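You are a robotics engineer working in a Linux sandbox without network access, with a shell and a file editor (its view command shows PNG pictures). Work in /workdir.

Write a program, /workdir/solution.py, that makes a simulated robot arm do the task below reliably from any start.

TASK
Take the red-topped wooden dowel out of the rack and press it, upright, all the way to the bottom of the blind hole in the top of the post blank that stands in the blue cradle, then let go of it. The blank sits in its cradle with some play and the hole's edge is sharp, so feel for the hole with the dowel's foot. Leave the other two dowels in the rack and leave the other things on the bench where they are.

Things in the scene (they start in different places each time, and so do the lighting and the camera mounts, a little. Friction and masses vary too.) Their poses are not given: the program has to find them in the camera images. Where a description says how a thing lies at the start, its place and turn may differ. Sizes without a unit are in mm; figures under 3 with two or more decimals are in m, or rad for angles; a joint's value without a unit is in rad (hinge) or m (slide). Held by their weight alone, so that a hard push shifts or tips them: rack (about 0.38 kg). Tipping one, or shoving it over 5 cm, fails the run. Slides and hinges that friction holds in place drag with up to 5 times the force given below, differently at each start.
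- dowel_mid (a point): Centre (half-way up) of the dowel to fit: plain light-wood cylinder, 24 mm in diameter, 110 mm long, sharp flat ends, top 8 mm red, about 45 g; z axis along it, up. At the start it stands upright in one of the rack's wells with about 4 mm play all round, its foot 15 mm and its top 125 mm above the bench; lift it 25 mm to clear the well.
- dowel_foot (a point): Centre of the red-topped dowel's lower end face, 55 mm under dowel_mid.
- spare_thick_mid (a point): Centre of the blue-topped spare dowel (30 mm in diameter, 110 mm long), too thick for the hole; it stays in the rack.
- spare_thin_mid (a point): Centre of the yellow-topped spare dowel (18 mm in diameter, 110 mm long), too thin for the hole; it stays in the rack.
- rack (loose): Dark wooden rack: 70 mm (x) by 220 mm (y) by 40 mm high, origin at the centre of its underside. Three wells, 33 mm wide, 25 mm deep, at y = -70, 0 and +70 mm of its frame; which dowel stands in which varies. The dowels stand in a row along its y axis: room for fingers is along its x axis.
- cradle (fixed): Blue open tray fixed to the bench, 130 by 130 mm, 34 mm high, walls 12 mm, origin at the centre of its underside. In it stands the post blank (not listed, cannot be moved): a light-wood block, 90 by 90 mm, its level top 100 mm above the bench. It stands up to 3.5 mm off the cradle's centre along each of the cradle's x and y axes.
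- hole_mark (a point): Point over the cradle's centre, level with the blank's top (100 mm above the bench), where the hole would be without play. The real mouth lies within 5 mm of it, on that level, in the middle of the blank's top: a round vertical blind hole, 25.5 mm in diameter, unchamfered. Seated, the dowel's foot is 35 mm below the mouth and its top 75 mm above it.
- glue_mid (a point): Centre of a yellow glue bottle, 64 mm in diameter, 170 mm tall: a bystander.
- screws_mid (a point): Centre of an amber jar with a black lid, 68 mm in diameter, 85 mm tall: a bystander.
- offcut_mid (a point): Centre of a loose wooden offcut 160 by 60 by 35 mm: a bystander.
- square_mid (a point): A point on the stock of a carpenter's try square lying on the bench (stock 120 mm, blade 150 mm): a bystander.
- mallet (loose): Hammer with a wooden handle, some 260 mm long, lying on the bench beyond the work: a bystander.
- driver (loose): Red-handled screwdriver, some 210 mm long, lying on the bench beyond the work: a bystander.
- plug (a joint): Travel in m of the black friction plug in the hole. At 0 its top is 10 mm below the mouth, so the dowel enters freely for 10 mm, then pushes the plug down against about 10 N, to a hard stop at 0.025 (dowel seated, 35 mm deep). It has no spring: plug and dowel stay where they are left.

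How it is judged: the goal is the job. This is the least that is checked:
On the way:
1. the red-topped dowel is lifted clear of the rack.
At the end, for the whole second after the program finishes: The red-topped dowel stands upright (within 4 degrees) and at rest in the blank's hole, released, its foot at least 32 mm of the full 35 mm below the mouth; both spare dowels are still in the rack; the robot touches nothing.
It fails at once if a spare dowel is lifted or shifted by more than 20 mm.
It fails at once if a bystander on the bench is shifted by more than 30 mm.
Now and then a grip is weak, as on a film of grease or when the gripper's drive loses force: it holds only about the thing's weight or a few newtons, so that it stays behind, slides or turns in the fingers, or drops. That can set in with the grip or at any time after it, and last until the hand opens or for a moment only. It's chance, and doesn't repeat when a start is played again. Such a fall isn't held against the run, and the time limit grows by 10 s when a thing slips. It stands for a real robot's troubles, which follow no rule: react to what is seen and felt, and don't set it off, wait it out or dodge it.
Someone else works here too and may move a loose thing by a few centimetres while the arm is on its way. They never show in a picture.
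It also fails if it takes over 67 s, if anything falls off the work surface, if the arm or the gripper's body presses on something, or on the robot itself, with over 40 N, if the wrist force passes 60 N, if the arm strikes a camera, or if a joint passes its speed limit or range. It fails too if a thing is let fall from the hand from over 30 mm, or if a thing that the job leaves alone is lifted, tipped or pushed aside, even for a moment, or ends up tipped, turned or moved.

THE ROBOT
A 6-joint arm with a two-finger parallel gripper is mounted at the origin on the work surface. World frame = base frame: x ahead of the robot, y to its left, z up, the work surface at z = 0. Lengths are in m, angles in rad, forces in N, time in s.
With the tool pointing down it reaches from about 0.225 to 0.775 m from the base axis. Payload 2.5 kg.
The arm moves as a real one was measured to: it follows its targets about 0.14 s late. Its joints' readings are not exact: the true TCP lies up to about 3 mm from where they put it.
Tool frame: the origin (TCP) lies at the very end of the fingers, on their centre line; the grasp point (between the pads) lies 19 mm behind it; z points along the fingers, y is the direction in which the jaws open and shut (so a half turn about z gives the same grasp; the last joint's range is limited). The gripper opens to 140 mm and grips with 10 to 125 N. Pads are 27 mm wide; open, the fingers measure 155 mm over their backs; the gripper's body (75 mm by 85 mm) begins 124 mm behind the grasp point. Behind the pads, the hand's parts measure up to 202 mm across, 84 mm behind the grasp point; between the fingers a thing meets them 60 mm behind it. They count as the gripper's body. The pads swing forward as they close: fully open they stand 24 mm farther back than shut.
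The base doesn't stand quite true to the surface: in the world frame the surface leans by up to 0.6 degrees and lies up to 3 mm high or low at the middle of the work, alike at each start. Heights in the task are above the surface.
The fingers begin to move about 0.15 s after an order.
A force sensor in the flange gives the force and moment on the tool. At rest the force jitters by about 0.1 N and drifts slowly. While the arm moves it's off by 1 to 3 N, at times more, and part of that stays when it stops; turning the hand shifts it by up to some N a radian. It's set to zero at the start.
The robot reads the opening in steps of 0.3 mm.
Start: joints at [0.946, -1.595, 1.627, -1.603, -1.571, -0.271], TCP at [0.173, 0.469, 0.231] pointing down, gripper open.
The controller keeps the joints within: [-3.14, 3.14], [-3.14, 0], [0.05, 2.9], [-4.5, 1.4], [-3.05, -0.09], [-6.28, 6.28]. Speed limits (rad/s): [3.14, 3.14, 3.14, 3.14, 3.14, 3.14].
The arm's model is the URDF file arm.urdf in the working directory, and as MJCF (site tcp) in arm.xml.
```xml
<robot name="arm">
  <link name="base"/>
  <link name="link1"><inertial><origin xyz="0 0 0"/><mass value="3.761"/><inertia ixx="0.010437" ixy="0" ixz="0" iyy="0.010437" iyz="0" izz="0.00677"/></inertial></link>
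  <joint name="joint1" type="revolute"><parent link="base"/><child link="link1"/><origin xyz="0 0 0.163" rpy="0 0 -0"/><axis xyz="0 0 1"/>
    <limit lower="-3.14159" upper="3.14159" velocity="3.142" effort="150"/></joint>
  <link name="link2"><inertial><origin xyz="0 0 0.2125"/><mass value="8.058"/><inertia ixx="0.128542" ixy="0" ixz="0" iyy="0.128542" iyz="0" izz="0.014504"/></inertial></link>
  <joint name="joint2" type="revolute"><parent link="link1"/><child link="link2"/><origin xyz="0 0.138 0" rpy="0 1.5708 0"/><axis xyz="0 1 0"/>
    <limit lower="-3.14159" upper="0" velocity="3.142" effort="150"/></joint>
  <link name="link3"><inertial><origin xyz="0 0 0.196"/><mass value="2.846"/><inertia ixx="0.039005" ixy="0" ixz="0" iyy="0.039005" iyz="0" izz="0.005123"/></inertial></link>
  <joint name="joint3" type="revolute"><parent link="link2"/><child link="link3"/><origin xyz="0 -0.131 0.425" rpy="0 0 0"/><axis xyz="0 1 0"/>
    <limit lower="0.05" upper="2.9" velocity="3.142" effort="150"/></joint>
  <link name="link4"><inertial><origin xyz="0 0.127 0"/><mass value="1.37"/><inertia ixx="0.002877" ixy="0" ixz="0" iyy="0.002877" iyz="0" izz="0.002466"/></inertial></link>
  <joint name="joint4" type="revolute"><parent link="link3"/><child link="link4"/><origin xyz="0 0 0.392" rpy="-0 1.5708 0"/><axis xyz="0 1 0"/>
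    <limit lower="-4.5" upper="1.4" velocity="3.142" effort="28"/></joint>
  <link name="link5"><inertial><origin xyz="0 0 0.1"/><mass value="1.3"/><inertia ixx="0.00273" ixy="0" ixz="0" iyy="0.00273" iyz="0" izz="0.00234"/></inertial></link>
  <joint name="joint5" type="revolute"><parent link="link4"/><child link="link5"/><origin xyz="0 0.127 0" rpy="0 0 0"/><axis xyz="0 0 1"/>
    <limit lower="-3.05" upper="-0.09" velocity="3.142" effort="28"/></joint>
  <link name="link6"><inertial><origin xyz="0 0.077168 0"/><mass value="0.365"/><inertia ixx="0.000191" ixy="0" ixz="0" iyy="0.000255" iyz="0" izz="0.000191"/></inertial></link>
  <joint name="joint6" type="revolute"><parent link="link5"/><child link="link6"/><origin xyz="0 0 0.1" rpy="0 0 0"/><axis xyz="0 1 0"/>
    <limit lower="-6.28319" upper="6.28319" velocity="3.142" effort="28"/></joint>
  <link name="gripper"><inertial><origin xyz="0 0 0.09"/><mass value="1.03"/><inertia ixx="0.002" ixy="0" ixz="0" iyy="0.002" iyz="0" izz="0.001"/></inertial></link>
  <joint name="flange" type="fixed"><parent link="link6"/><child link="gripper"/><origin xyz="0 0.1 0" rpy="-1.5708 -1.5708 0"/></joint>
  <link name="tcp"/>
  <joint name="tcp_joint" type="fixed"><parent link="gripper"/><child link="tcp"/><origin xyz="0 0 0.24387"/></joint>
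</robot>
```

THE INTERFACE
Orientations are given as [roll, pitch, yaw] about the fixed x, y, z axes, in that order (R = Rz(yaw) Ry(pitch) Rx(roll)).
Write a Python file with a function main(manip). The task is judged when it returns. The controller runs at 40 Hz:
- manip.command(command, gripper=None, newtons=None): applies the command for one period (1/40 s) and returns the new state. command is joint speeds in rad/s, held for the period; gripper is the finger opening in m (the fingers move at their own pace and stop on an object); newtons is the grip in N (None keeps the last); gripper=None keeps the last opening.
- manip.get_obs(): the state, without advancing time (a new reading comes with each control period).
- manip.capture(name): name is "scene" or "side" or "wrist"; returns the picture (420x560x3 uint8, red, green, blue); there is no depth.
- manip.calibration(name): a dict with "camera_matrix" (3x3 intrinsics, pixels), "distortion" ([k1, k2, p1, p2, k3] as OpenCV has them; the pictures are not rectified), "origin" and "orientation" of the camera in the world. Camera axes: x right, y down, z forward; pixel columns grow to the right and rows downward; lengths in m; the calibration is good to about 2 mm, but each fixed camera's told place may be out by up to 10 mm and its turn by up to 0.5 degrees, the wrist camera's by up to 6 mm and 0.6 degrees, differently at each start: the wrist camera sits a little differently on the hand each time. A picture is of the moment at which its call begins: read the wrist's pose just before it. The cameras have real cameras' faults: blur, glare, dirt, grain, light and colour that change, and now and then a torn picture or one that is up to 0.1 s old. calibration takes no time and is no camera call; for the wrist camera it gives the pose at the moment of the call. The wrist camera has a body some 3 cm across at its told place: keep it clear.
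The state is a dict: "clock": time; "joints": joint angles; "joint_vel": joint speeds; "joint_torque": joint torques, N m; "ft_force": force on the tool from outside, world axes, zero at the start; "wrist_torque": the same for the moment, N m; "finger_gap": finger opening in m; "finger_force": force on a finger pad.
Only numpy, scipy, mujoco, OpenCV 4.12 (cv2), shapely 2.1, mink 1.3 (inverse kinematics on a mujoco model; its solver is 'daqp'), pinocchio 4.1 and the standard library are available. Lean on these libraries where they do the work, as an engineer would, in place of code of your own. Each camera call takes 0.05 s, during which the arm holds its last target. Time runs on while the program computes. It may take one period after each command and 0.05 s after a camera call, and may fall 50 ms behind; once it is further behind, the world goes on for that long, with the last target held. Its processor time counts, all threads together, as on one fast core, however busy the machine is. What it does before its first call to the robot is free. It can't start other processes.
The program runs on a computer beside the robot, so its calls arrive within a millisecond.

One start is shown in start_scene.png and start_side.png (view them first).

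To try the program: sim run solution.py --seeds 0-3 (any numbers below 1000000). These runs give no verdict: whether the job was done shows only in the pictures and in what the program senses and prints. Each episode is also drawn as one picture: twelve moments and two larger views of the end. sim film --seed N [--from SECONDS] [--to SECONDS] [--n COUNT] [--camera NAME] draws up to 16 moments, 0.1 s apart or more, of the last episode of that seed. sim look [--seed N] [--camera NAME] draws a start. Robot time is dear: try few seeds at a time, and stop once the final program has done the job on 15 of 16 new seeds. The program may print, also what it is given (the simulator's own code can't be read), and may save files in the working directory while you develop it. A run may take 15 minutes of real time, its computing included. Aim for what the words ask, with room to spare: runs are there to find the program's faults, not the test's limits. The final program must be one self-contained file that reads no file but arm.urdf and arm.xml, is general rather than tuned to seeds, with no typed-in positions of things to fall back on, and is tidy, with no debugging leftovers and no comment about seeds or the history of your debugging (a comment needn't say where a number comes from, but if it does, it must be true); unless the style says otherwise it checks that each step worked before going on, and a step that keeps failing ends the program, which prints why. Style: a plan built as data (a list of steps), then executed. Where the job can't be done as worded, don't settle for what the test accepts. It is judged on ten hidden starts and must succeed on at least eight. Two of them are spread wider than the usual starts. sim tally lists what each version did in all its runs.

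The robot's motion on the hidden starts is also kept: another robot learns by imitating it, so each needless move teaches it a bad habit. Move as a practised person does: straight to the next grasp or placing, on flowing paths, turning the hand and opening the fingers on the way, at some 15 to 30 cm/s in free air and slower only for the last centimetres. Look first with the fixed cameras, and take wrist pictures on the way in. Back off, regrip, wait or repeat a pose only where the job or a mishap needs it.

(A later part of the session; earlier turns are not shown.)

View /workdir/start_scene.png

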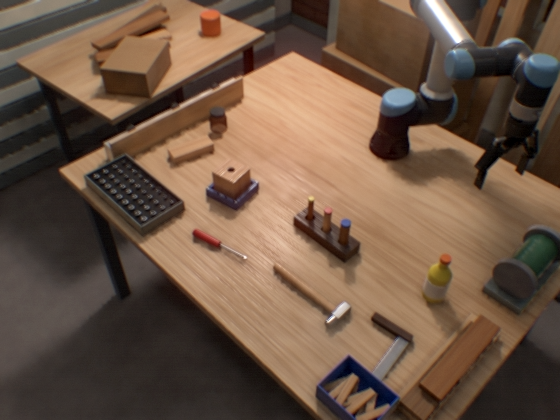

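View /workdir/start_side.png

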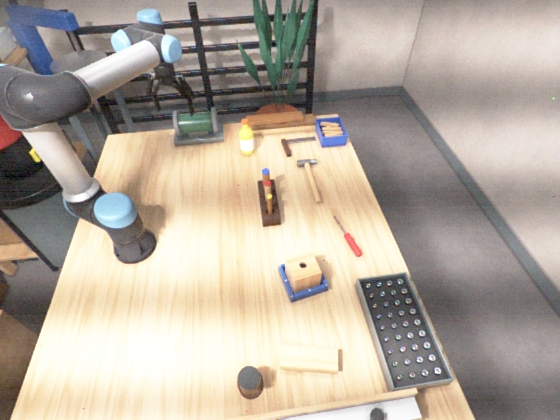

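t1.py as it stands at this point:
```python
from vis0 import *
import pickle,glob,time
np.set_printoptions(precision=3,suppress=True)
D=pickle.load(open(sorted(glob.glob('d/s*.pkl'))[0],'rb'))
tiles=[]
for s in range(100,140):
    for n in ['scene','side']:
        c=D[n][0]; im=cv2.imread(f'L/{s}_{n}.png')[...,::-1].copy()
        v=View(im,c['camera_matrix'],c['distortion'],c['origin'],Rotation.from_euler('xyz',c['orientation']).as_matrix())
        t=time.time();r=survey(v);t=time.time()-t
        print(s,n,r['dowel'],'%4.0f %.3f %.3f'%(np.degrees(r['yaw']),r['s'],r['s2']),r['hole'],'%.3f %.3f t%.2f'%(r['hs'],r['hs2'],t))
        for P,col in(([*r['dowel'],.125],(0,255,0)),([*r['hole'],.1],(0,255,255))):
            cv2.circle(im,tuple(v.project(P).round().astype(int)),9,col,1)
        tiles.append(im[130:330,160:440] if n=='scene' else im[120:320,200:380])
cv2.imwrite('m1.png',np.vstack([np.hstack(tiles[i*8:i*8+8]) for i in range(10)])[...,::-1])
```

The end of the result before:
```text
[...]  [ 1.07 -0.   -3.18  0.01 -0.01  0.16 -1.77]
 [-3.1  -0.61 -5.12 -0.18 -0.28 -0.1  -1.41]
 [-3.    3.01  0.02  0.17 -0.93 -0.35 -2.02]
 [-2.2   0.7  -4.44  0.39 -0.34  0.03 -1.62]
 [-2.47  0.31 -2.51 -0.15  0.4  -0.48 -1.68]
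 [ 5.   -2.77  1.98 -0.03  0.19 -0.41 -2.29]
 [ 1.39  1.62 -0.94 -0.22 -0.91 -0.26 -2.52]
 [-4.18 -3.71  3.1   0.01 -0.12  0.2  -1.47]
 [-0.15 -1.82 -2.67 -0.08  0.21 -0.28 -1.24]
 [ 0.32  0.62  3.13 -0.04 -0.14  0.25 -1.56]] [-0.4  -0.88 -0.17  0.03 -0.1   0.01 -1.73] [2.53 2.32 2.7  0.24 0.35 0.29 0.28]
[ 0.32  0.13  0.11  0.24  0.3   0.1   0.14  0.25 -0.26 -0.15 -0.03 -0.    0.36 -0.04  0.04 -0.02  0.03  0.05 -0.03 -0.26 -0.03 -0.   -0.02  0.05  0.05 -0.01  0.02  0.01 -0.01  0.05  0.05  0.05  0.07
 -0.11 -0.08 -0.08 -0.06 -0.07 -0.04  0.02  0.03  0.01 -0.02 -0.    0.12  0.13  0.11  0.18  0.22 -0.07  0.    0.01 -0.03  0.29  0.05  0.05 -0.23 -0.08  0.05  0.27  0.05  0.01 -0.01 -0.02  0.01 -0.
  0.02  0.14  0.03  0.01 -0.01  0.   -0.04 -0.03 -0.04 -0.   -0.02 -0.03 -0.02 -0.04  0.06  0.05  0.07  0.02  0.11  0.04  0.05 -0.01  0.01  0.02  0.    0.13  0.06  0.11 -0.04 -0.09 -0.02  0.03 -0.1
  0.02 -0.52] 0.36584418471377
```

```bash
cd /workdir; cat > p1.py <<'E'
"""Take the red-topped dowel from the rack and press it home in the blank's hole.

The fixed cameras give rough places and the wrist camera refines them on the way in;
the hole's mouth, the plug and the hard stop are found by touch. PLAN, at the end of the
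file, lists the steps. Units are m, rad, N and s.
"""
import itertools
from collections import Counter, deque, namedtuple

import cv2
import mink
import mujoco
import numpy as np
from scipy.optimize import least_squares
from scipy.spatial.transform import Rotation

cv2.setNumThreads(1)

# The work.
DOWEL_RADIUS, DOWEL_LENGTH, CAP_LENGTH = 0.012, 0.110, 0.008
RACK_FLOOR, RACK_TOP, WELL_PITCH = 0.015, 0.040, 0.070
RACK_HALF = (0.035, 0.110)
BLANK_TOP, HOLE_RADIUS, HOLE_DEPTH, PLUG_DEPTH = 0.100, 0.01275, 0.035, 0.010
RACK_CAPS = RACK_FLOOR + DOWEL_LENGTH

# The robot.
DT = 0.025
ARM_LAG = 0.12
REACH = 0.80
MAX_JOINT_SPEED = 2.6
FREE_SPEED, TURN_SPEED, ACCELERATION = 0.27, 1.2, 0.7
OPENING, GRIP_FORCE = 0.066, 110.0
GRIP_DEPTH = 0.043                  # fingertips below the dowel's top
TOUCH_FORCE, SEARCH_FORCE, PRESS_FORCE, BUMP_FORCE = 16.0, 4.5, 54.0, 14.0

# An open pad as the wrist camera sees it, in the tool frame; its edges look PAD_BLEED px thinner.
PAD_HALF_WIDTH, PAD_INNER, PAD_OUTER, PAD_TIP, PAD_BLEED = 0.0136, 0.070, 0.0779, -0.0218, 1.7

X, Y, Z = np.eye(3)


class Mishap(Exception):
    """A step did not work; `resume` names the step to go on with."""

    def __init__(self, why, resume):
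        super().__init__(why)
        self.resume = resume


def norm(v):
    return float(np.linalg.norm(v))


def unit(v):
    return v / np.maximum(np.linalg.norm(v, axis=-1, keepdims=True), 1e-12)


def at_height(point, z):
    return np.array([point[0], point[1], z])


def turn(rotvec):
    return Rotation.from_rotvec(rotvec).as_matrix()


def pointing_down(jaws, near):
    """Tool orientation with the jaws along +-`jaws`, whichever is nearer to orientation `near`."""
    y = unit(at_height(jaws, 0.0))
    y = y if y @ near[:, 1] >= 0 else -y
    return np.column_stack([np.cross(y, -Z), y, -Z])


# ---------------------------------------------------------------- pictures

class View:
    """A picture and the camera's pose in some frame (the world's or the tool's)."""

    def __init__(self, image, matrix, distortion, origin, rotation):
        self.image, self.matrix, self.distortion = image, matrix, distortion
        self.origin, self.rotation = origin, rotation

    def posed(self, origin, rotation):
        return View(self.image, self.matrix, self.distortion, origin, rotation)

    def project(self, points):
        c = (np.asarray(points) - self.origin) @ self.rotation
        depth = np.maximum(c[..., 2], 1e-3)
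        x, y = c[..., 0] / depth, c[..., 1] / depth
        if self.distortion.any():       # cv2.projectPoints is too slow for whole maps
            k1, k2, p1, p2, k3 = self.distortion
            r = np.minimum(x * x + y * y, 1.5)
            gain = 1 + r * (k1 + r * (k2 + r * k3))
            x, y = (x * gain + 2 * p1 * x * y + p2 * (r + 2 * x * x),
                    y * gain + 2 * p2 * x * y + p1 * (r + 2 * y * y))
        m = self.matrix
        return np.stack([m[0, 0] * x + m[0, 2], m[1, 1] * y + m[1, 2]], -1)


def sample(picture, pixels):
    return cv2.remap(picture, pixels.astype(np.float32), None, cv2.INTER_LINEAR,
                     borderMode=cv2.BORDER_REPLICATE)


def smooth(image):
    """The picture as floats, rid of hot pixels and some grain."""
    return cv2.GaussianBlur(cv2.medianBlur(image, 3).astype(np.float32), (0, 0), 0.8)


def log_colours(image):
    """Log of each colour plane, relative to the bench wood that fills most of the picture."""
    planes = cv2.split(cv2.log(image + 6))
    return [p - np.median(p[::8, ::8]) for p in planes]


def redness(r, g, b):
    return np.clip(r - g - np.maximum(g - b, 0), 0, 0.6)


def brightness(image):
    return cv2.cvtColor(image, cv2.COLOR_RGB2GRAY) + 6


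def find_edges(feature, pixels, normals, reach):
    """Along each normal, the point where `feature` falls fastest, and its values either side."""
    steps = np.arange(-reach, reach + 0.1, 0.5)
    profiles = sample(feature, pixels[:, None] + normals[:, None] * steps[:, None])
    fall = -np.gradient(cv2.GaussianBlur(profiles, (7, 1), 1.2), axis=1)
    rows, k = np.arange(len(pixels)), fall[:, 1:-1].argmax(1) + 1
    a, b, c = fall[rows, k - 1], fall[rows, k], fall[rows, k + 1]
    offset = steps[k] + 0.5 * np.clip(0.5 * (a - c) / np.minimum(a - 2 * b + c, -1e-9), -1, 1)
    edges = pixels + normals * offset[:, None]
    inside, outside = sample(feature, np.array([edges - 2.5 * normals, edges + 2.5 * normals]))
    return edges, inside, outside


def grid(centre, axes, spans, step):
    """Points round `centre`, out to +-span along each axis."""
    ticks = [np.arange(-s, s + step / 2, step) for s in spans]
    return centre + np.stack(np.meshgrid(*ticks), -1).reshape(-1, len(ticks)) @ np.array(axes)


def ring(count):
    """Horizontal unit vectors all round."""
    angles = np.linspace(0, 2 * np.pi, count, endpoint=False)
    return np.column_stack([np.cos(angles), np.sin(angles), np.zeros(count)])


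def fit_outline(view, feature, outline, outward, guesses, axes, contrast, hidden=None):
    """Place a rigid outline, inside which `feature` is higher than outside by `contrast`.

    Takes the best of `guesses` and refines it along `axes`. Returns the place and the share
    of the outline that was seen there. Pixels set in `hidden` are left out.
    """
    def shown(pixels):
        return np.ones(pixels.shape[:-1], bool) if hidden is None else sample(hidden, pixels) == 0

    coarse = guesses[:, None] + outline[::2]
    inner, outer = (view.project(coarse + d * outward[::2]) for d in (-0.002, 0.002))
    steps = np.clip(sample(feature, inner) - sample(feature, outer), -contrast, 2 * contrast)
    place = guesses[(steps * shown(inner) * shown(outer)).sum(1).argmax()]
    axes, bleed, share = np.array(axes) * 1e-3, 0.0, 0.0
    for reach in (5, 3):
        pixels = view.project(place + outline)
        normals = unit(view.project(place + outline + 1e-4 * outward) - pixels)
        edges, inside, outside = find_edges(feature, pixels, normals, reach)
        good = (inside - outside > contrast) & shown(pixels - 2 * normals) & shown(pixels + 2 * normals)
        if good.sum() < 8:
            return place, 0.0
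        moves = [((view.project(place + outline + a) - pixels) * normals).sum(1) for a in axes]
        slopes = np.column_stack(moves + [np.ones(len(pixels))])[good]
        gaps = ((edges - pixels) * normals).sum(1)[good]
        prior = np.diag([0.05] * len(axes) + [1.0])
        system, wanted = np.vstack([slopes, prior]), np.r_[gaps, np.zeros(len(prior))]
        fit = least_squares(lambda x: system @ x - wanted, np.zeros(len(prior)), lambda x: system.copy(),
                            loss="soft_l1", f_scale=0.4, max_nfev=12)
        place, bleed = place + fit.x[:-1] @ axes, fit.x[-1]
        share = (np.abs(fit.fun[:len(gaps)]) < 1.0).sum() / len(pixels)
    return place, share if abs(bleed) < 2.5 else 0.0


def find_cap(view, up, guesses, axes):
    """Centre of the top face of the dowel, which stands along `up`; and the share seen."""
    outward = ring(48)
    facing = outward @ (view.origin - guesses.mean(0)) > DOWEL_RADIUS
    outline = DOWEL_RADIUS * outward - CAP_LENGTH * facing[:, None] * up
    return fit_outline(view, redness(*log_colours(view.image)), outline, outward, guesses, axes, 0.12)


def find_foot(view, guess):
    """Centre of the held dowel's foot (tool frame), where it shows against something dark."""
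    outward = ring(80)
    outward = outward[outward @ unit(at_height(view.origin - guess, 0.0)) > 0]
    return fit_outline(view, cv2.log(brightness(view.image)), DOWEL_RADIUS * outward, outward,
                       grid(guess, (X, Y), (0.006, 0.002), 0.001), (X, Y), 0.25)


def find_hole(view, guess, span, hidden):
    """Centre of the hole's mouth, at the height of `guess`; and the share seen."""
    outward = ring(72)
    return fit_outline(view, -cv2.log(brightness(view.image)), HOLE_RADIUS * outward, outward,
                       grid(guess, (X, Y), (span, span), 0.0015), (X, Y), 0.3, hidden)


def held_mask(view, cap, foot):
    """Pixels hidden by the hand and the dowel in it; `view` is in the tool frame."""
    mask = np.zeros(view.image.shape[:2], np.uint8)
    rim = (DOWEL_RADIUS + 0.001) * ring(24)
    dowel = view.project(np.vstack([cap + rim, foot + rim])).round().astype(np.int32)
    cv2.fillConvexPoly(mask, cv2.convexHull(dowel), 255)
    mask[int(view.project(PAD_HALF_WIDTH * X)[1]) - 3:] = 255
    return mask


def fit_mount(view):
    """The wrist camera's true pose in the tool frame, from the outline of the open pads."""
    w, inner, outer, tip = PAD_HALF_WIDTH, PAD_INNER, PAD_OUTER, PAD_TIP
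    sides = [((w, outer, tip - 0.004), (w, outer, tip - 0.04), 14, Y),
             ((w, inner + 0.0025, tip), (w, outer - 0.002, tip), 5, Z),
             ((0.8 * w, inner, tip), (-0.8 * w, inner, tip), 14, -Y),
             ((-w, inner, tip - 0.004), (-w, inner, tip - 0.04), 14, -Y)]
    points, normals = [], []
    for (a, b, count, out), mirror in itertools.product(sides, ([1, 1, 1], [1, -1, 1])):
        line = np.linspace(a, b, count) * mirror
        first, last, beyond = view.project([line[0], line[-1], line[0] + 1e-3 * out * mirror])
        normal = unit((last - first)[::-1] * [1, -1])
        points.append(line)
        normals.append(np.tile(normal * np.sign(normal @ (beyond - first)), (count, 1)))
    points, normals = np.vstack(points), np.vstack(normals)

    def moved(x):
        return view.posed(view.origin + 0.003 * x[:3], turn([0.001, 0.001, 0.005] * x[3:6]) @ view.rotation)

    def misfit(x):
        gaps = ((moved(x).project(points) - edges) * normals).sum(1) - PAD_BLEED + x[6]
        return np.r_[gaps, 0.3 * x]

    dark = -brightness(view.image)
    trials = view.project(points) + grid(np.zeros(2), np.eye(2), (24, 24), 1.5)[:, None]
    pixels = trials[(sample(dark, trials - 2 * normals) - sample(dark, trials + 2 * normals)).sum(1).argmax()]
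    x = np.zeros(7)
    for reach in (7, 4):
        edges = find_edges(dark, pixels, normals, reach)[0]
        x = least_squares(misfit, x, loss="soft_l1", f_scale=0.4, max_nfev=20).x
        pixels = moved(x).project(points) - PAD_BLEED * normals
    fits = np.median(np.abs(misfit(x))) < 0.6 and norm(0.003 * x[:3]) < 0.010
    return moved(x) if fits else None


class Bench:
    """Top-down maps of the bench within reach, made from the fixed cameras' pictures."""

    CELL = 0.005
    xs, ys = np.meshgrid(np.arange(0.15, 0.86, CELL), np.arange(-0.62, 0.62, CELL))
    reachable = (np.hypot(xs, ys) < REACH) & (np.hypot(xs, ys) > 0.25)
    u, v = np.meshgrid(*[np.arange(-28, 29) * CELL] * 2)
    YAWS = np.radians(np.arange(-90, 90, 7.5))
    ORDERS = list(itertools.permutations(range(3)))     # wells of the red, blue and yellow caps

    @classmethod
    def colours(cls, view, z):
        points = np.dstack([cls.xs, cls.ys, np.full_like(cls.xs, z)])
        return log_colours(sample(view.image, view.project(points)))

    @classmethod
    def blur(cls, chart, sigma):
        return cv2.GaussianBlur(chart, (0, 0), sigma / cls.CELL)

    @classmethod
    def ring_mean(cls, chart, inner, outer):
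        radius = np.hypot(cls.u, cls.v)
        kernel = ((radius > inner) & (radius < outer)).astype(np.float32)
        return cv2.filter2D(chart, -1, kernel / kernel.sum())

    @classmethod
    def spots(cls, chart):
        return cv2.dilate(np.maximum(chart - cls.blur(chart, 0.02), 0), np.ones((3, 3)))

    @classmethod
    def peak(cls, charts):
        """The place that the cameras' charts agree on best, and each one's own peak cell near it."""
        charts = [c * cls.reachable for c in charts]
        agreed = np.prod([cv2.dilate(c, np.ones((7, 7))) + 0.1 * c.max() for c in charts], 0)
        row, col = np.unravel_index(agreed.argmax(), agreed.shape)
        near = np.maximum(abs(cls.xs - cls.xs[row, col]), abs(cls.ys - cls.ys[row, col])) < 0.032
        cells = [np.unravel_index((c * near).argmax(), c.shape) for c in charts]
        scores = np.array([c[cell] for c, cell in zip(charts, cells)]) + 1e-9
        places = np.array([[cls.xs[cell], cls.ys[cell], 0.0] for cell in cells])
        return scores @ places / scores.sum(), cells, scores

    @classmethod
    def hole(cls, views):
        """A dark spot on a light face above a blue tray; None if there is none."""
        charts = []
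        for view in views:
            r, g, b = cls.colours(view, 0.028)
            tray = cls.ring_mean(np.clip(b - np.maximum(r, g), 0, 0.8), 0.045, 0.085)
            light = sum(cls.colours(view, BLANK_TOP)) / 3
            disc = cv2.getStructuringElement(cv2.MORPH_ELLIPSE, (9, 9))
            spot = np.minimum(cv2.morphologyEx(light, cv2.MORPH_BLACKHAT, disc), 1)
            spot = np.maximum(cls.blur(spot, 0.004) - cls.ring_mean(spot, 0.02, 0.035), 0)
            charts.append(spot * tray * np.clip(1 + cls.ring_mean(light, 0.02, 0.035), 0, 1))
        place, _, scores = cls.peak(charts)
        return at_height(place, BLANK_TOP) if scores.max() > 0.02 else None

    @classmethod
    def rack(cls, views):
        """A dark box under three coloured caps: its centre, its y axis and the red cap's place."""
        def shifted(chart, d):
            return cv2.warpAffine(chart, np.column_stack([np.eye(2), -d[:2] / cls.CELL]), chart.shape[::-1])

        rows = np.column_stack([-np.sin(cls.YAWS), np.cos(cls.YAWS), 0 * cls.YAWS])
        tables = []
        for view in views:
            dark = np.clip(-sum(cls.colours(view, 0.028)) / 3, 0, 1)
            r, g, b = cls.colours(view, RACK_CAPS)
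            caps = [cls.spots(c) for c in (redness(r, g, b), np.clip(b - np.maximum(r, g), 0, 0.8),
                                           np.clip(g - b, 0, 0.6))]
            table = []
            for row in rows:
                beyond = np.maximum(abs(cls.u * row[1] - cls.v * row[0]) - RACK_HALF[0],
                                    abs(cls.u * row[0] + cls.v * row[1]) - RACK_HALF[1])
                box, rim = beyond < 0, (beyond >= 0) & (beyond < 0.025)
                body = cv2.filter2D(dark, -1, (box / box.sum() - rim / rim.sum()).astype(np.float32))
                wells = [(shifted(c, -WELL_PITCH * row), c, shifted(c, WELL_PITCH * row)) for c in caps]
                table.append([np.maximum(body, 0) * sum(w[i] for w, i in zip(wells, order))
                              for order in cls.ORDERS])
            tables.append(np.array(table))
        centre, cells, scores = cls.peak([t.max((0, 1)) for t in tables])
        if scores.max() < 0.06:
            return None
        votes = sum(t[:, :, i, j] for t, (i, j) in zip(tables, cells))
        yaw, order = np.unravel_index(votes.argmax(), votes.shape)
        red = centre + (cls.ORDERS[order][0] - 1) * WELL_PITCH * rows[yaw]
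        return centre, rows[yaw], at_height(red, RACK_CAPS)
E
cat > t6.py <<'E'
from p1 import *
import pickle,glob,time
np.set_printoptions(precision=2,suppress=True,linewidth=200)
m=mujoco.MjModel.from_xml_path('arm.xml');d=mujoco.MjData(m)
def fk(q):
    d.qpos[:]=q;mujoco.mj_kinematics(m,d);return d.site_xpos[0].copy(),d.site_xmat[0].reshape(3,3).copy()
def V(c,im): return View(smooth(im),c['camera_matrix'],c['distortion'],c['origin'],Rotation.from_euler('xyz',c['orientation']).as_matrix())
for k,f in enumerate(sorted(glob.glob('d/e*.pkl'))):
    log,pics=pickle.load(open(f,'rb'))
    t=time.time();vs=[V(*pics[i][3:]) for i in(1,2)]; hole=Bench.hole(vs); rk=Bench.rack(vs); print(hole*1e3,np.array(rk)*1e3,time.time()-t)
    p,R=fk(pics[0][2]['joints']); v=V(*pics[0][3:]); v=v.posed(R.T@(v.origin-p),R.T@v.rotation); t=time.time();mt=fit_mount(v); print((mt.origin-v.origin)*1e3,time.time()-t)
    cap=np.array([0,0,-.045]);foot=cap+.11*Z
    for i,(tag,n,o,c,im) in enumerate(pics):
        if n!='wrist' or i<6: continue
        t=time.time();p,R=fk(o['joints']); h=V(c,im).posed(mt.origin,mt.rotation); w=h.posed(p+R@h.origin,R@h.rotation)
        if i<14:
            q,s=find_cap(w,Z,grid(rk[2],(X,Y),(.06,.06),.0025),(X,Y)); print(i,tag,p*1e3,'cap',q*1e3,'%.2f'%s,'%.3f'%(time.time()-t))
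        else:
            q,s=find_cap(h,-Z,grid(cap+.01*Z,(X,Z),(.008,.032),.002),(X,Y,Z)); q1,s1=find_cap(h,-Z,grid(cap,(X,Y),(.008,.008),.002),(X,Y))
            ft,sf=find_foot(h,foot)
            if sf>.8 and i>15: foot=ft
            ho,sh=find_hole(w,hole,.021,held_mask(h,cap,foot))
            print(i,tag,p*1e3,'cap',q*1e3,'%.2f'%s,q1[:2]*1e3,'foot',ft[:2]*1e3,'%.2f'%sf,'hole',ho[:2]*1e3,'%.2f'%sh,'%.3f'%(time.time()-t))
E
python t6.py
```

```text
[613.83 100.   100.  ] [[ 520.   -225.91    0.  ]
 [  -0.   1000.      0.  ]
 [ 520.   -155.91  125.  ]] 3.167410373687744
[ 2.58 -2.85  1.64] 0.045699119567871094
6 go [430.37   5.59 215.78] cap [ 523.88 -152.56  125.  ] 0.44 0.024
7 go [ 496.79 -116.82  211.48] cap [ 524.18 -154.74  125.  ] 0.96 0.024
8 over [ 518.   -156.    210.01] cap [ 523.92 -154.65  125.  ] 1.00 0.026
9 over [ 529.93 -156.98  150.14] cap [ 523.88 -154.62  125.  ] 0.96 0.026
10 down [ 520.79 -157.1   144.58] cap [ 523.98 -154.62  125.  ] 1.00 0.023
11 down [ 520.66 -157.09  118.19] cap [ 523.98 -154.64  125.  ] 0.96 0.026
12 down [ 520.5  -157.     89.36] cap [ 523.99 -154.74  125.  ] 0.90 0.024
13 down [ 520.49 -156.99   80.06] cap [ 524.01 -154.75  125.  ] 0.85 0.027
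Traceback (most recent call last):
  File "/workdir/t6.py", line 22, in <module>
    ho,sh=find_hole(w,hole,.021,held_mask(h,cap,foot))
          ~~~~~~~~~^^^^^^^^^^^^^^^^^^^^^^^^^^^^^^^^^^^
  File "/workdir/p1.py", line 200, in find_hole
    return fit_outline(view, -cv2.log(brightness(view.image)), HOLE_RADIUS * outward, outward,
  File "/workdir/p1.py", line 166, in fit_outline
    good = (inside - outside > contrast) & shown(pixels - 2 * normals) & shown(pixels + 2 * normals)
                                           ~~~~~^^^^^^^^^^^^^^^^^^^^^^
  File "/workdir/p1.py", line 155, in shown
    return np.ones(pixels.shape[:-1], bool) if hidden is None else sample(hidden, pixels) == 0
                                                                   ~~~~~~^^^^^^^^^^^^^^^^
  File "/workdir/p1.py", line 100, in sample
    return cv2.remap(picture, pixels.astype(np.float32), None, cv2.INTER_LINEAR,
           ~~~~~~~~~^^^^^^^^^^^^^^^^^^^^^^^^^^^^^^^^^^^^^^^^^^^^^^^^^^^^^^^^^^^^
cv2.error: OpenCV(4.12.0) /io/opencv/modules/imgproc/src/imgwarp.cpp:1821: error: (-215:Assertion failed) ((map1.type() == CV_32FC2 || map1.type() == CV_16SC2) && map2.empty()) || (map1.type() == CV_32FC1 && map2.type() == CV_32FC1) in function 'remap'
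```

```bash
cd /workdir; python - <<'E'
s=open('p1.py').read()
s=s.replace('''    return cv2.remap(picture, pixels.astype(np.float32), None, cv2.INTER_LINEAR,
                     borderMode=cv2.BORDER_REPLICATE)''','''    chart = pixels.astype(np.float32).reshape(len(pixels), -1, 2)
    values = cv2.remap(picture, chart, None, cv2.INTER_LINEAR, borderMode=cv2.BORDER_REPLICATE)
    return values.reshape(pixels.shape[:-1] + picture.shape[2:])''')
open('p1.py','w').write(s)
E
OMP_NUM_THREADS=1 OPENBLAS_NUM_THREADS=1 python t6.py
```

```text
[613.83 100.   100.  ] [[ 520.   -225.91    0.  ]
 [  -0.   1000.      0.  ]
 [ 520.   -155.91  125.  ]] 4.054203033447266
[ 2.58 -2.85  1.64] 0.050586700439453125
6 go [430.37   5.59 215.78] cap [ 523.88 -152.56  125.  ] 0.44 0.026
7 go [ 496.79 -116.82  211.48] cap [ 524.18 -154.74  125.  ] 0.96 0.026
8 over [ 518.   -156.    210.01] cap [ 523.92 -154.65  125.  ] 1.00 0.025
9 over [ 529.93 -156.98  150.14] cap [ 523.88 -154.62  125.  ] 0.96 0.024
10 down [ 520.79 -157.1   144.58] cap [ 523.98 -154.62  125.  ] 1.00 0.024
11 down [ 520.66 -157.09  118.19] cap [ 523.98 -154.64  125.  ] 0.96 0.026
12 down [ 520.5  -157.     89.36] cap [ 523.99 -154.74  125.  ] 0.90 0.025
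13 down [ 520.49 -156.99   80.06] cap [ 524.01 -154.75  125.  ] 0.85 0.027
14 close [ 520.48 -156.98   79.97] cap [  4.11  -0.06 -48.54] 0.69 [ 2.48 -0.29] foot [-3.13 -0.35] 1.00 hole [625.11  78.15] 0.12 0.057
15 lift [ 520.31 -156.9    83.03] cap [  4.04  -0.03 -48.42] 0.71 [ 2.43 -0.35] foot [-2.32 -0.16] 1.00 hole [625.38  82.34] 0.12 0.059
16 lift [ 520.35 -156.92  104.47] cap [  3.82  -0.07 -47.71] 0.69 [ 2.55 -0.31] foot [3.43 0.21] 1.00 hole [630.7   77.72] 0.12 0.060
17 lift [ 520.49 -157.    141.4 ] cap [  3.68  -0.06 -47.34] 0.67 [ 2.59 -0.21] foot [ 3.84 -0.01] 1.00 hole [627.1  99.2] 0.00 0.060
18 lift [ 520.58 -157.04  183.93] cap [  3.15  -0.19 -46.07] 0.75 [ 2.65 -0.26] foot [ 3.65 -0.05] 1.00 hole [613.83 110.5 ] 0.00 0.049
19 lift [ 520.6  -157.06  221.99] cap [  3.71  -0.12 -47.47] 0.71 [ 2.55 -0.25] foot [3.12 0.01] 1.00 hole [616.83 112.  ] 0.00 0.052
20 carry [ 522.52 -151.49  249.78] cap [  3.67  -0.04 -47.36] 0.71 [ 2.56 -0.26] foot [3.11 0.05] 1.00 hole [618.33 121.  ] 0.00 0.052
21 carry [ 533.82 -120.46  249.95] cap [  3.17  -0.26 -46.12] 0.69 [ 2.64 -0.36] foot [ 3.35 -0.06] 0.93 hole [624.33 115.  ] 0.00 0.055
22 carry [552.42 -69.35 249.97] cap [  3.71   0.01 -47.51] 0.73 [ 2.51 -0.32] foot [-2.65 -2.06] 0.00 hole [633.33  88.  ] 0.00 0.043
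23 carry [573.94  -9.85 250.03] cap [  3.77  -0.05 -47.57] 0.73 [ 2.56 -0.25] foot [9.35 1.94] 0.00 hole [622.56 104.34] 1.00 0.058
24 carry [594.1   46.22 250.03] cap [  3.37  -0.26 -46.59] 0.75 [ 2.62 -0.39] foot [9.35 1.94] 0.00 hole [622.64 103.54] 1.00 0.055
25 carry [608.65  86.98 249.97] cap [  2.8   -0.19 -45.  ] 0.75 [ 2.79 -0.24] foot [-0.65 -2.06] 0.00 hole [622.72 102.96] 1.00 0.057
26 carry [613.94 101.94 249.93] cap [  3.05  -0.26 -45.57] 0.71 [ 2.77 -0.3 ] foot [2.85 2.97] 0.20 hole [622.92 102.96] 0.78 0.067
29 hover [613.95 102.01 220.07] cap [  3.09  -0.22 -45.64] 0.71 [ 2.78 -0.28] foot [3.36 0.34] 0.42 hole [623.14 103.3 ] 0.67 0.063
30 hover [613.96 102.   200.04] cap [  2.92  -0.12 -45.28] 0.71 [ 2.8  -0.17] foot [3.51 0.41] 0.50 hole [623.47 103.53] 0.58 0.062
31 hover [613.95 102.   180.03] cap [  2.71  -0.1  -44.76] 0.73 [ 2.81 -0.16] foot [3.08 0.75] 0.47 hole [622.88 102.51] 0.43 0.060
32 touch [613.98  80.02 174.96] cap [  2.66  -0.1  -44.63] 0.73 [ 2.83 -0.19] foot [4.15 4.38] 0.28 hole [622.94 103.03] 0.83 0.061
33 hold [614.41  80.   163.78] cap [  2.77  -0.1  -44.88] 0.73 [ 2.82 -0.14] foot [ 3.76 -0.43] 0.35 hole [623.01 103.08] 0.78 0.063
[654.11 182.14 100.  ] [[ 551.8  -150.93    0.  ]
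 [-500.    866.03    0.  ]
 [ 586.8  -211.56  125.  ]] 1.648909091949463
[1.81 4.11 1.05] 0.05166912078857422
6 go [478.68 -34.84 216.01] cap [ 529.3  -164.06  125.  ] 0.00 0.019
7 go [ 557.78 -168.07  211.56] cap [ 579.87 -205.98  125.  ] 0.85 0.027
8 over [ 583.   -210.61  210.  ] cap [ 579.85 -206.55  125.  ] 1.00 0.026
9 over [ 577.49 -212.6   150.15] cap [ 579.84 -206.29  125.  ] 0.98 0.025
10 down [ 578.13 -212.71  144.56] cap [ 579.83 -206.13  125.  ] 0.98 0.026
11 down [ 578.15 -212.71  118.27] cap [ 579.93 -206.16  125.  ] 0.92 0.025
12 down [ 577.99 -212.62   89.35] cap [ 580.09 -206.2   125.  ] 0.83 0.025
13 down [ 577.99 -212.61   80.05] cap [ 580.23 -206.21  125.  ] 0.81 0.023
14 close [ 577.98 -212.6    79.96] cap [  4.32  -0.1  -44.98] 0.77 [ 4.32 -0.14] foot [-1.78 -1.02] 0.80 hole [673.61 177.64] 0.00 0.055
15 lift [ 577.82 -212.51   83.  ] cap [  4.31  -0.17 -44.96] 0.79 [ 4.33 -0.18] foot [-0.93 -1.16] 0.90 hole [655.61 173.14] 0.00 0.051
16 lift [ 577.85 -212.53  104.43] cap [  4.62  -0.16 -45.57] 0.75 [ 4.36 -0.24] foot [4.95 0.07] 1.00 hole [637.61 188.14] 0.00 0.051
17 lift [ 577.98 -212.6   141.36] cap [  5.01  -0.09 -46.48] 0.77 [ 4.31 -0.23] foot [ 5.43 -0.01] 1.00 hole [655.61 198.64] 0.00 0.051
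18 lift [ 578.07 -212.67  183.91] cap [  5.16   0.05 -47.01] 0.77 [ 4.24 -0.18] foot [5.   0.01] 1.00 hole [672.11 179.14] 0.00 0.051
19 lift [ 578.1  -212.68  221.99] cap [  5.16   0.04 -47.06] 0.79 [ 4.21 -0.22] foot [ 4.69 -0.02] 1.00 hole [660.11 173.14] 0.00 0.053
20 carry [ 579.62 -204.33  249.74] cap [  5.43   0.06 -47.64] 0.77 [ 4.21 -0.23] foot [4.79 0.05] 1.00 hole [658.61 170.14] 0.00 0.048
21 carry [ 588.66 -157.23  249.89] cap [  5.35  -0.03 -47.46] 0.75 [ 4.22 -0.3 ] foot [ 5.02 -0.15] 0.85 hole [649.61 164.14] 0.00 0.050
22 carry [603.5  -79.66 249.94] cap [  5.21  -0.01 -47.21] 0.79 [ 4.2  -0.26] foot [ 3.16 -0.71] 0.00 hole [672.12 171.81] 0.00 0.056
23 carry [620.62  10.51 250.01] cap [  4.93  -0.06 -46.47] 0.77 [ 4.26 -0.24] foot [ 2.02 -2.15] 0.00 hole [644.51 187.73] 0.78 0.050
24 carry [636.52  95.46 250.06] cap [  4.61  -0.11 -45.69] 0.77 [ 4.29 -0.21] foot [ 1.02 -2.15] 0.00 hole [645.12 185.45] 1.00 0.052
25 carry [647.86 157.25 249.98] cap [  4.47  -0.14 -45.37] 0.77 [ 4.3 -0.2] foot [ 1.02 -2.15] 0.00 hole [645.37 184.57] 1.00 0.053
26 carry [651.96 179.89 249.92] cap [  4.67  -0.16 -45.83] 0.75 [ 4.28 -0.27] foot [6.12 3.41] 0.28 hole [645.56 183.96] 0.78 0.063
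29 hover [651.95 180.   220.08] cap [  4.59  -0.17 -45.64] 0.79 [ 4.29 -0.26] foot [ 5.32 -0.13] 0.47 hole [645.82 184.07] 0.62 0.057
30 hover [651.95 180.   200.02] cap [  4.49  -0.13 -45.38] 0.77 [ 4.31 -0.18] foot [ 5.7  -0.22] 0.60 hole [646.04 183.86] 0.51 0.059
31 hover [651.95 180.   180.02] cap [  4.32  -0.2  -44.98] 0.77 [ 4.32 -0.2 ] foot [ 6.72 -0.67] 0.68 hole [646.75 183.21] 0.38 0.059
32 touch [662.97 160.95 174.94] cap [  4.43  -0.18 -45.21] 0.73 [ 4.33 -0.22] foot [10.16 -3.6 ] 0.17 hole [645.62 184.19] 0.89 0.058
33 hold [663.09 160.93 155.24] cap [  5.19  -0.06 -54.06] 0.81 [ 0.87 -1.24] foot [6.61 2.39] 0.28 hole [645.8  184.12] 0.79 0.059
```

```bash
cd /workdir; OMP_NUM_THREADS=1 python -m cProfile -s tottime t6.py | grep -A22 'Ordered by'
```

```text
   Ordered by: internal time

   ncalls  tottime  percall  cumtime  percall filename:lineno(function)
      108    1.581    0.015    1.581    0.015 {filter2D}
    14661    1.100    0.000    1.104    0.000 {built-in method numpy.array}
     1942    0.295    0.000    0.385    0.000 p1.py:85(project)
      576    0.235    0.000    0.235    0.000 {warpAffine}
      377    0.163    0.000    0.163    0.000 {GaussianBlur}
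    22046    0.139    0.000    0.139    0.000 {method 'reduce' of 'numpy.ufunc' objects}
     1136    0.139    0.000    0.139    0.000 {remap}
      160    0.139    0.001    2.236    0.014 p1.py:149(fit_outline)
      104    0.116    0.001    0.116    0.001 {split}
      104    0.109    0.001    0.385    0.004 p1.py:110(log_colours)
    99/77    0.108    0.001    0.276    0.004 {built-in method _imp.exec_dynamic}
      566    0.104    0.000    0.104    0.000 {built-in method marshal.loads}
      279    0.099    0.000    1.243    0.004 trf.py:415(trf_no_bounds)
     1691    0.099    0.000    0.217    0.000 _decomp_svd.py:16(svd)
      176    0.098    0.001    0.098    0.001 {log}
    13729    0.095    0.000    0.173    0.000 _linalg.py:2623(norm)
    99/96    0.087    0.001    0.094    0.001 {built-in method _imp.create_dynamic}
       92    0.085    0.001    0.102    0.001 p1.py:116(redness)
        2    0.072    0.036    2.958    1.479 p1.py:306(rack)
     4067    0.070    0.000    0.070    0.000 least_squares.py:195(soft_l1)
```

```bash
cd /workdir; python - <<'E'
s=open('p1.py').read()
i=s.index("        def shifted(chart, d):")
s=s[:i]+'''        rows = np.column_stack([-np.sin(cls.YAWS), np.cos(cls.YAWS), 0 * cls.YAWS])
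        layers = []
        for view in views:
            dark = cls.blur(np.clip(-sum(cls.colours(view, 0.028)) / 3, 0, 1), 0.008)
            r, g, b = cls.colours(view, RACK_CAPS)
            caps = redness(r, g, b), np.clip(b - np.maximum(r, g), 0, 0.8), np.clip(g - b, 0, 0.6)
            layers.append((dark, [cls.spots(c) for c in caps]))

        def fit(dark, caps, cells):
            """Scores of a rack centred on each of `cells`, as [yaw, order, cell]."""
            pixels = np.float32(cells)[:, ::-1]
            along = np.float32(rows[:, None, :2] / cls.CELL)
            across = along[..., ::-1] * np.float32([1, -1])
            body = sum(sample(dark, pixels + a * along + b * across) * weight
                       for a in (-0.085, 0.0, 0.085) for b, weight in ((0, 2), (-0.055, -1), (0.055, -1))) / 6
            wells = [[sample(c, pixels + i * WELL_PITCH * along) for i in (-1, 0, 1)] for c in caps]
            return np.stack([np.maximum(body, 0) * sum(w[i] for w, i in zip(wells, order))
                             for order in cls.ORDERS], 1)

        charts = []
        for dark, caps in layers:
            likely = cls.reachable & (dark >= np.percentile(dark[cls.reachable], 90))
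            charts.append(np.zeros_like(dark))
            charts[-1][likely] = fit(dark, caps, np.argwhere(likely)).max((0, 1))
        centre, cells, scores = cls.peak(charts)
        if scores.max() < 0.06:
            return None
        votes = sum(fit(*layer, [cell])[..., 0] for layer, cell in zip(layers, cells))
        yaw, order = np.unravel_index(votes.argmax(), votes.shape)
        red = centre + (cls.ORDERS[order][0] - 1) * WELL_PITCH * rows[yaw]
        return centre, rows[yaw], at_height(red, RACK_CAPS)
'''
s=s.replace("np.arange(-28, 29)","np.arange(-17, 18)")
open('p1.py','w').write(s)
E
cat > t1.py <<'E'
from p1 import *
import pickle,glob,time,vis0
np.set_printoptions(precision=3,suppress=True)
D=pickle.load(open(sorted(glob.glob('d/s*.pkl'))[0],'rb'))
for s in range(100,140):
    out=[]
    for n in ['scene','side']:
        c=D[n][0]; im=cv2.imread(f'L/{s}_{n}.png')[...,::-1].copy();t=time.time()
        v=View(cv2.GaussianBlur(im.astype('f4'),(0,0),.7),c['camera_matrix'],c['distortion'],c['origin'],Rotation.from_euler('xyz',c['orientation']).as_matrix())
        r=Bench.rack([v]);h=Bench.hole([v]); out.append('%s %s %s %.2f'%(r and r[2][:2],r and round(np.degrees(np.arctan2(-r[1][0],r[1][1]))),h,time.time()-t))
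    print(s,*out)
E
python t1.py
```

```text
100 [ 0.618 -0.145] 23 [0.5  0.18 0.1 ] 0.09 [ 0.558 -0.21 ] 23 [0.465 0.15  0.1  ] 0.13
101 [0.685 0.11 ] -15 [ 0.65  -0.195  0.1  ] 0.12 [0.65  0.065] -15 [ 0.605 -0.245  0.1  ] 0.12
102 [ 0.607 -0.105] 23 [0.485 0.295 0.1  ] 0.08 [ 0.615 -0.156] 30 [0.515 0.275 0.1  ] 0.12
103 [ 0.669 -0.014] 7 [ 0.51  -0.105  0.1  ] 0.11 [ 0.654 -0.064] 7 [ 0.495 -0.15   0.1  ] 0.12
104 [ 0.626 -0.081] 7 [0.595 0.125 0.1  ] 0.11 [ 0.612 -0.127] 15 [0.605 0.1   0.1  ] 0.12
105 [0.543 0.07 ] 23 [0.49  0.365 0.1  ] 0.11 [ 0.528 -0.   ] 23 [0.48  0.315 0.1  ] 0.12
106 [ 0.64  -0.185] -15 [0.465 0.205 0.1  ] 0.12 [ 0.625 -0.205] -7 [0.44  0.195 0.1  ] 0.12
107 [ 0.498 -0.178] 15 [0.635 0.205 0.1  ] 0.11 [ 0.488 -0.218] 15 [0.66  0.155 0.1  ] 0.12
108 [ 0.623 -0.228] 15 [0.5  0.22 0.1 ] 0.11 [ 0.584 -0.284] 7 [0.485 0.175 0.1  ] 0.11
109 [0.455 0.33 ] 0 [ 0.475 -0.125  0.1  ] 0.11 [0.455 0.275] 23 [ 0.475 -0.185  0.1  ] 0.11
110 [0.631 0.409] 7 [ 0.58 -0.19  0.1 ] 0.10 [0.611 0.384] 7 [ 0.565 -0.215  0.1  ] 0.11
111 [ 0.525 -0.125] 23 [0.575 0.125 0.1  ] 0.11 [ 0.505 -0.21 ] 38 [0.565 0.08  0.1  ] 0.11
112 [ 0.452 -0.153] -15 [0.495 0.28  0.1  ] 0.11 [ 0.452 -0.188] -15 [0.49  0.255 0.1  ] 0.12
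113 [0.48  0.235] 0 [ 0.595 -0.09   0.1  ] 0.11 [0.392 0.233] 15 [ 0.555 -0.155  0.1  ] 0.11
114 [0.503 0.04 ] -23 [ 0.475 -0.14   0.1  ] 0.11 [0.495 0.019] -30 [ 0.465 -0.185  0.1  ] 0.11
115 [0.49 0.14] -15 [ 0.635 -0.1    0.1  ] 0.11 [0.445 0.09 ] -15 [ 0.59 -0.14  0.1 ] 0.11
116 [0.555 0.119] -30 [ 0.61  -0.035  0.1  ] 0.11 [0.555 0.089] -30 [ 0.61  -0.065  0.1  ] 0.11
117 [ 0.462 -0.118] -15 [0.63 0.16 0.1 ] 0.10 [ 0.438 -0.175] -23 [0.635 0.105 0.1  ] 0.11
118 [0.58  0.455] 0 [ 0.6  -0.29  0.1 ] 0.11 [0.571 0.389] 7 [ 0.6  -0.35  0.1 ] 0.11
119 [ 0.598 -0.195] -23 [0.565 0.365 0.1  ] 0.09 [ 0.627 -0.273] -15 [0.575 0.285 0.1  ] 0.08
120 [ 0.67 -0.12] 7 [0.54 0.12 0.1 ] 0.08 [ 0.67  -0.155] 15 [0.555 0.115 0.1  ] 0.08
121 [ 0.525 -0.03 ] -23 [0.5   0.175 0.1  ] 0.08 [ 0.485 -0.1  ] -23 [0.46  0.125 0.1  ] 0.08
122 [ 0.51 -0.12] 0 [0.67  0.175 0.1  ] 0.08 [ 0.485 -0.17 ] -7 [0.655 0.12  0.1  ] 0.11
123 [0.554 0.244] -7 [ 0.62 -0.1   0.1 ] 0.11 [0.558 0.233] -15 [ 0.595 -0.12   0.1  ] 0.12
124 [0.625 0.315] 7 [ 0.575 -0.01   0.1  ] 0.11 [0.615 0.24 ] 15 [ 0.55 -0.07  0.1 ] 0.11
125 [ 0.65 -0.09] 38 [0.66  0.315 0.1  ] 0.11 [ 0.615 -0.165] 30 [0.66  0.285 0.1  ] 0.11
126 [ 0.57 -0.21] -7 [0.5  0.09 0.1 ] 0.11 [ 0.575 -0.26 ] 0 [0.51  0.045 0.1  ] 0.11
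127 [ 0.465 -0.08 ] 0 [0.5   0.205 0.1  ] 0.11 [ 0.405 -0.145] 0 [0.455 0.14  0.1  ] 0.10
128 [0.456 0.486] -82 [0.505 0.265 0.1  ] 0.09 [0.57  0.169] 30 [ 0.44  -0.245  0.1  ] 0.08
129 [ 0.432 -0.186] -38 [0.595 0.235 0.1  ] 0.10 [ 0.386 -0.229] -45 [0.57  0.205 0.1  ] 0.08
130 [0.56  0.105] 0 [ 0.645 -0.245  0.1  ] 0.07 [0.54 0.04] -7 [ 0.62  -0.295  0.1  ] 0.09
131 [0.528 0.185] -23 [ 0.655 -0.175  0.1  ] 0.08 [0.508 0.15 ] -23 [ 0.61 -0.22  0.1 ] 0.09
132 [0.54 0.28] 15 [ 0.645 -0.07   0.1  ] 0.08 [0.57 0.28] 7 [ 0.675 -0.07   0.1  ] 0.08
133 [ 0.553 -0.278] 15 [0.69 0.3  0.1 ] 0.10 [ 0.508 -0.353] 15 [0.7  0.25 0.1 ] 0.09
134 [0.611 0.267] 53 [ 0.605 -0.255  0.1  ] 0.08 [0.588 0.244] 38 [ 0.59 -0.28  0.1 ] 0.09
135 [ 0.587 -0.192] 15 [0.65 0.16 0.1 ] 0.09 [ 0.556 -0.251] 7 [0.64  0.115 0.1  ] 0.09
136 [ 0.574 -0.156] -45 [0.525 0.17  0.1  ] 0.09 [ 0.544 -0.216] -45 [0.52 0.13 0.1 ] 0.09
137 [0.535 0.04 ] 0 [ 0.625 -0.14   0.1  ] 0.11 [0.526 0.016] -7 [ 0.62 -0.18  0.1 ] 0.11
138 [ 0.65 -0.19] -23 [0.54 0.14 0.1 ] 0.10 [ 0.637 -0.22 ] -23 [0.555 0.105 0.1  ] 0.11
139 [ 0.65 -0.21] -23 [0.595 0.2   0.1  ] 0.11 [ 0.665 -0.24 ] -30 [0.61 0.16 0.1 ] 0.11
```

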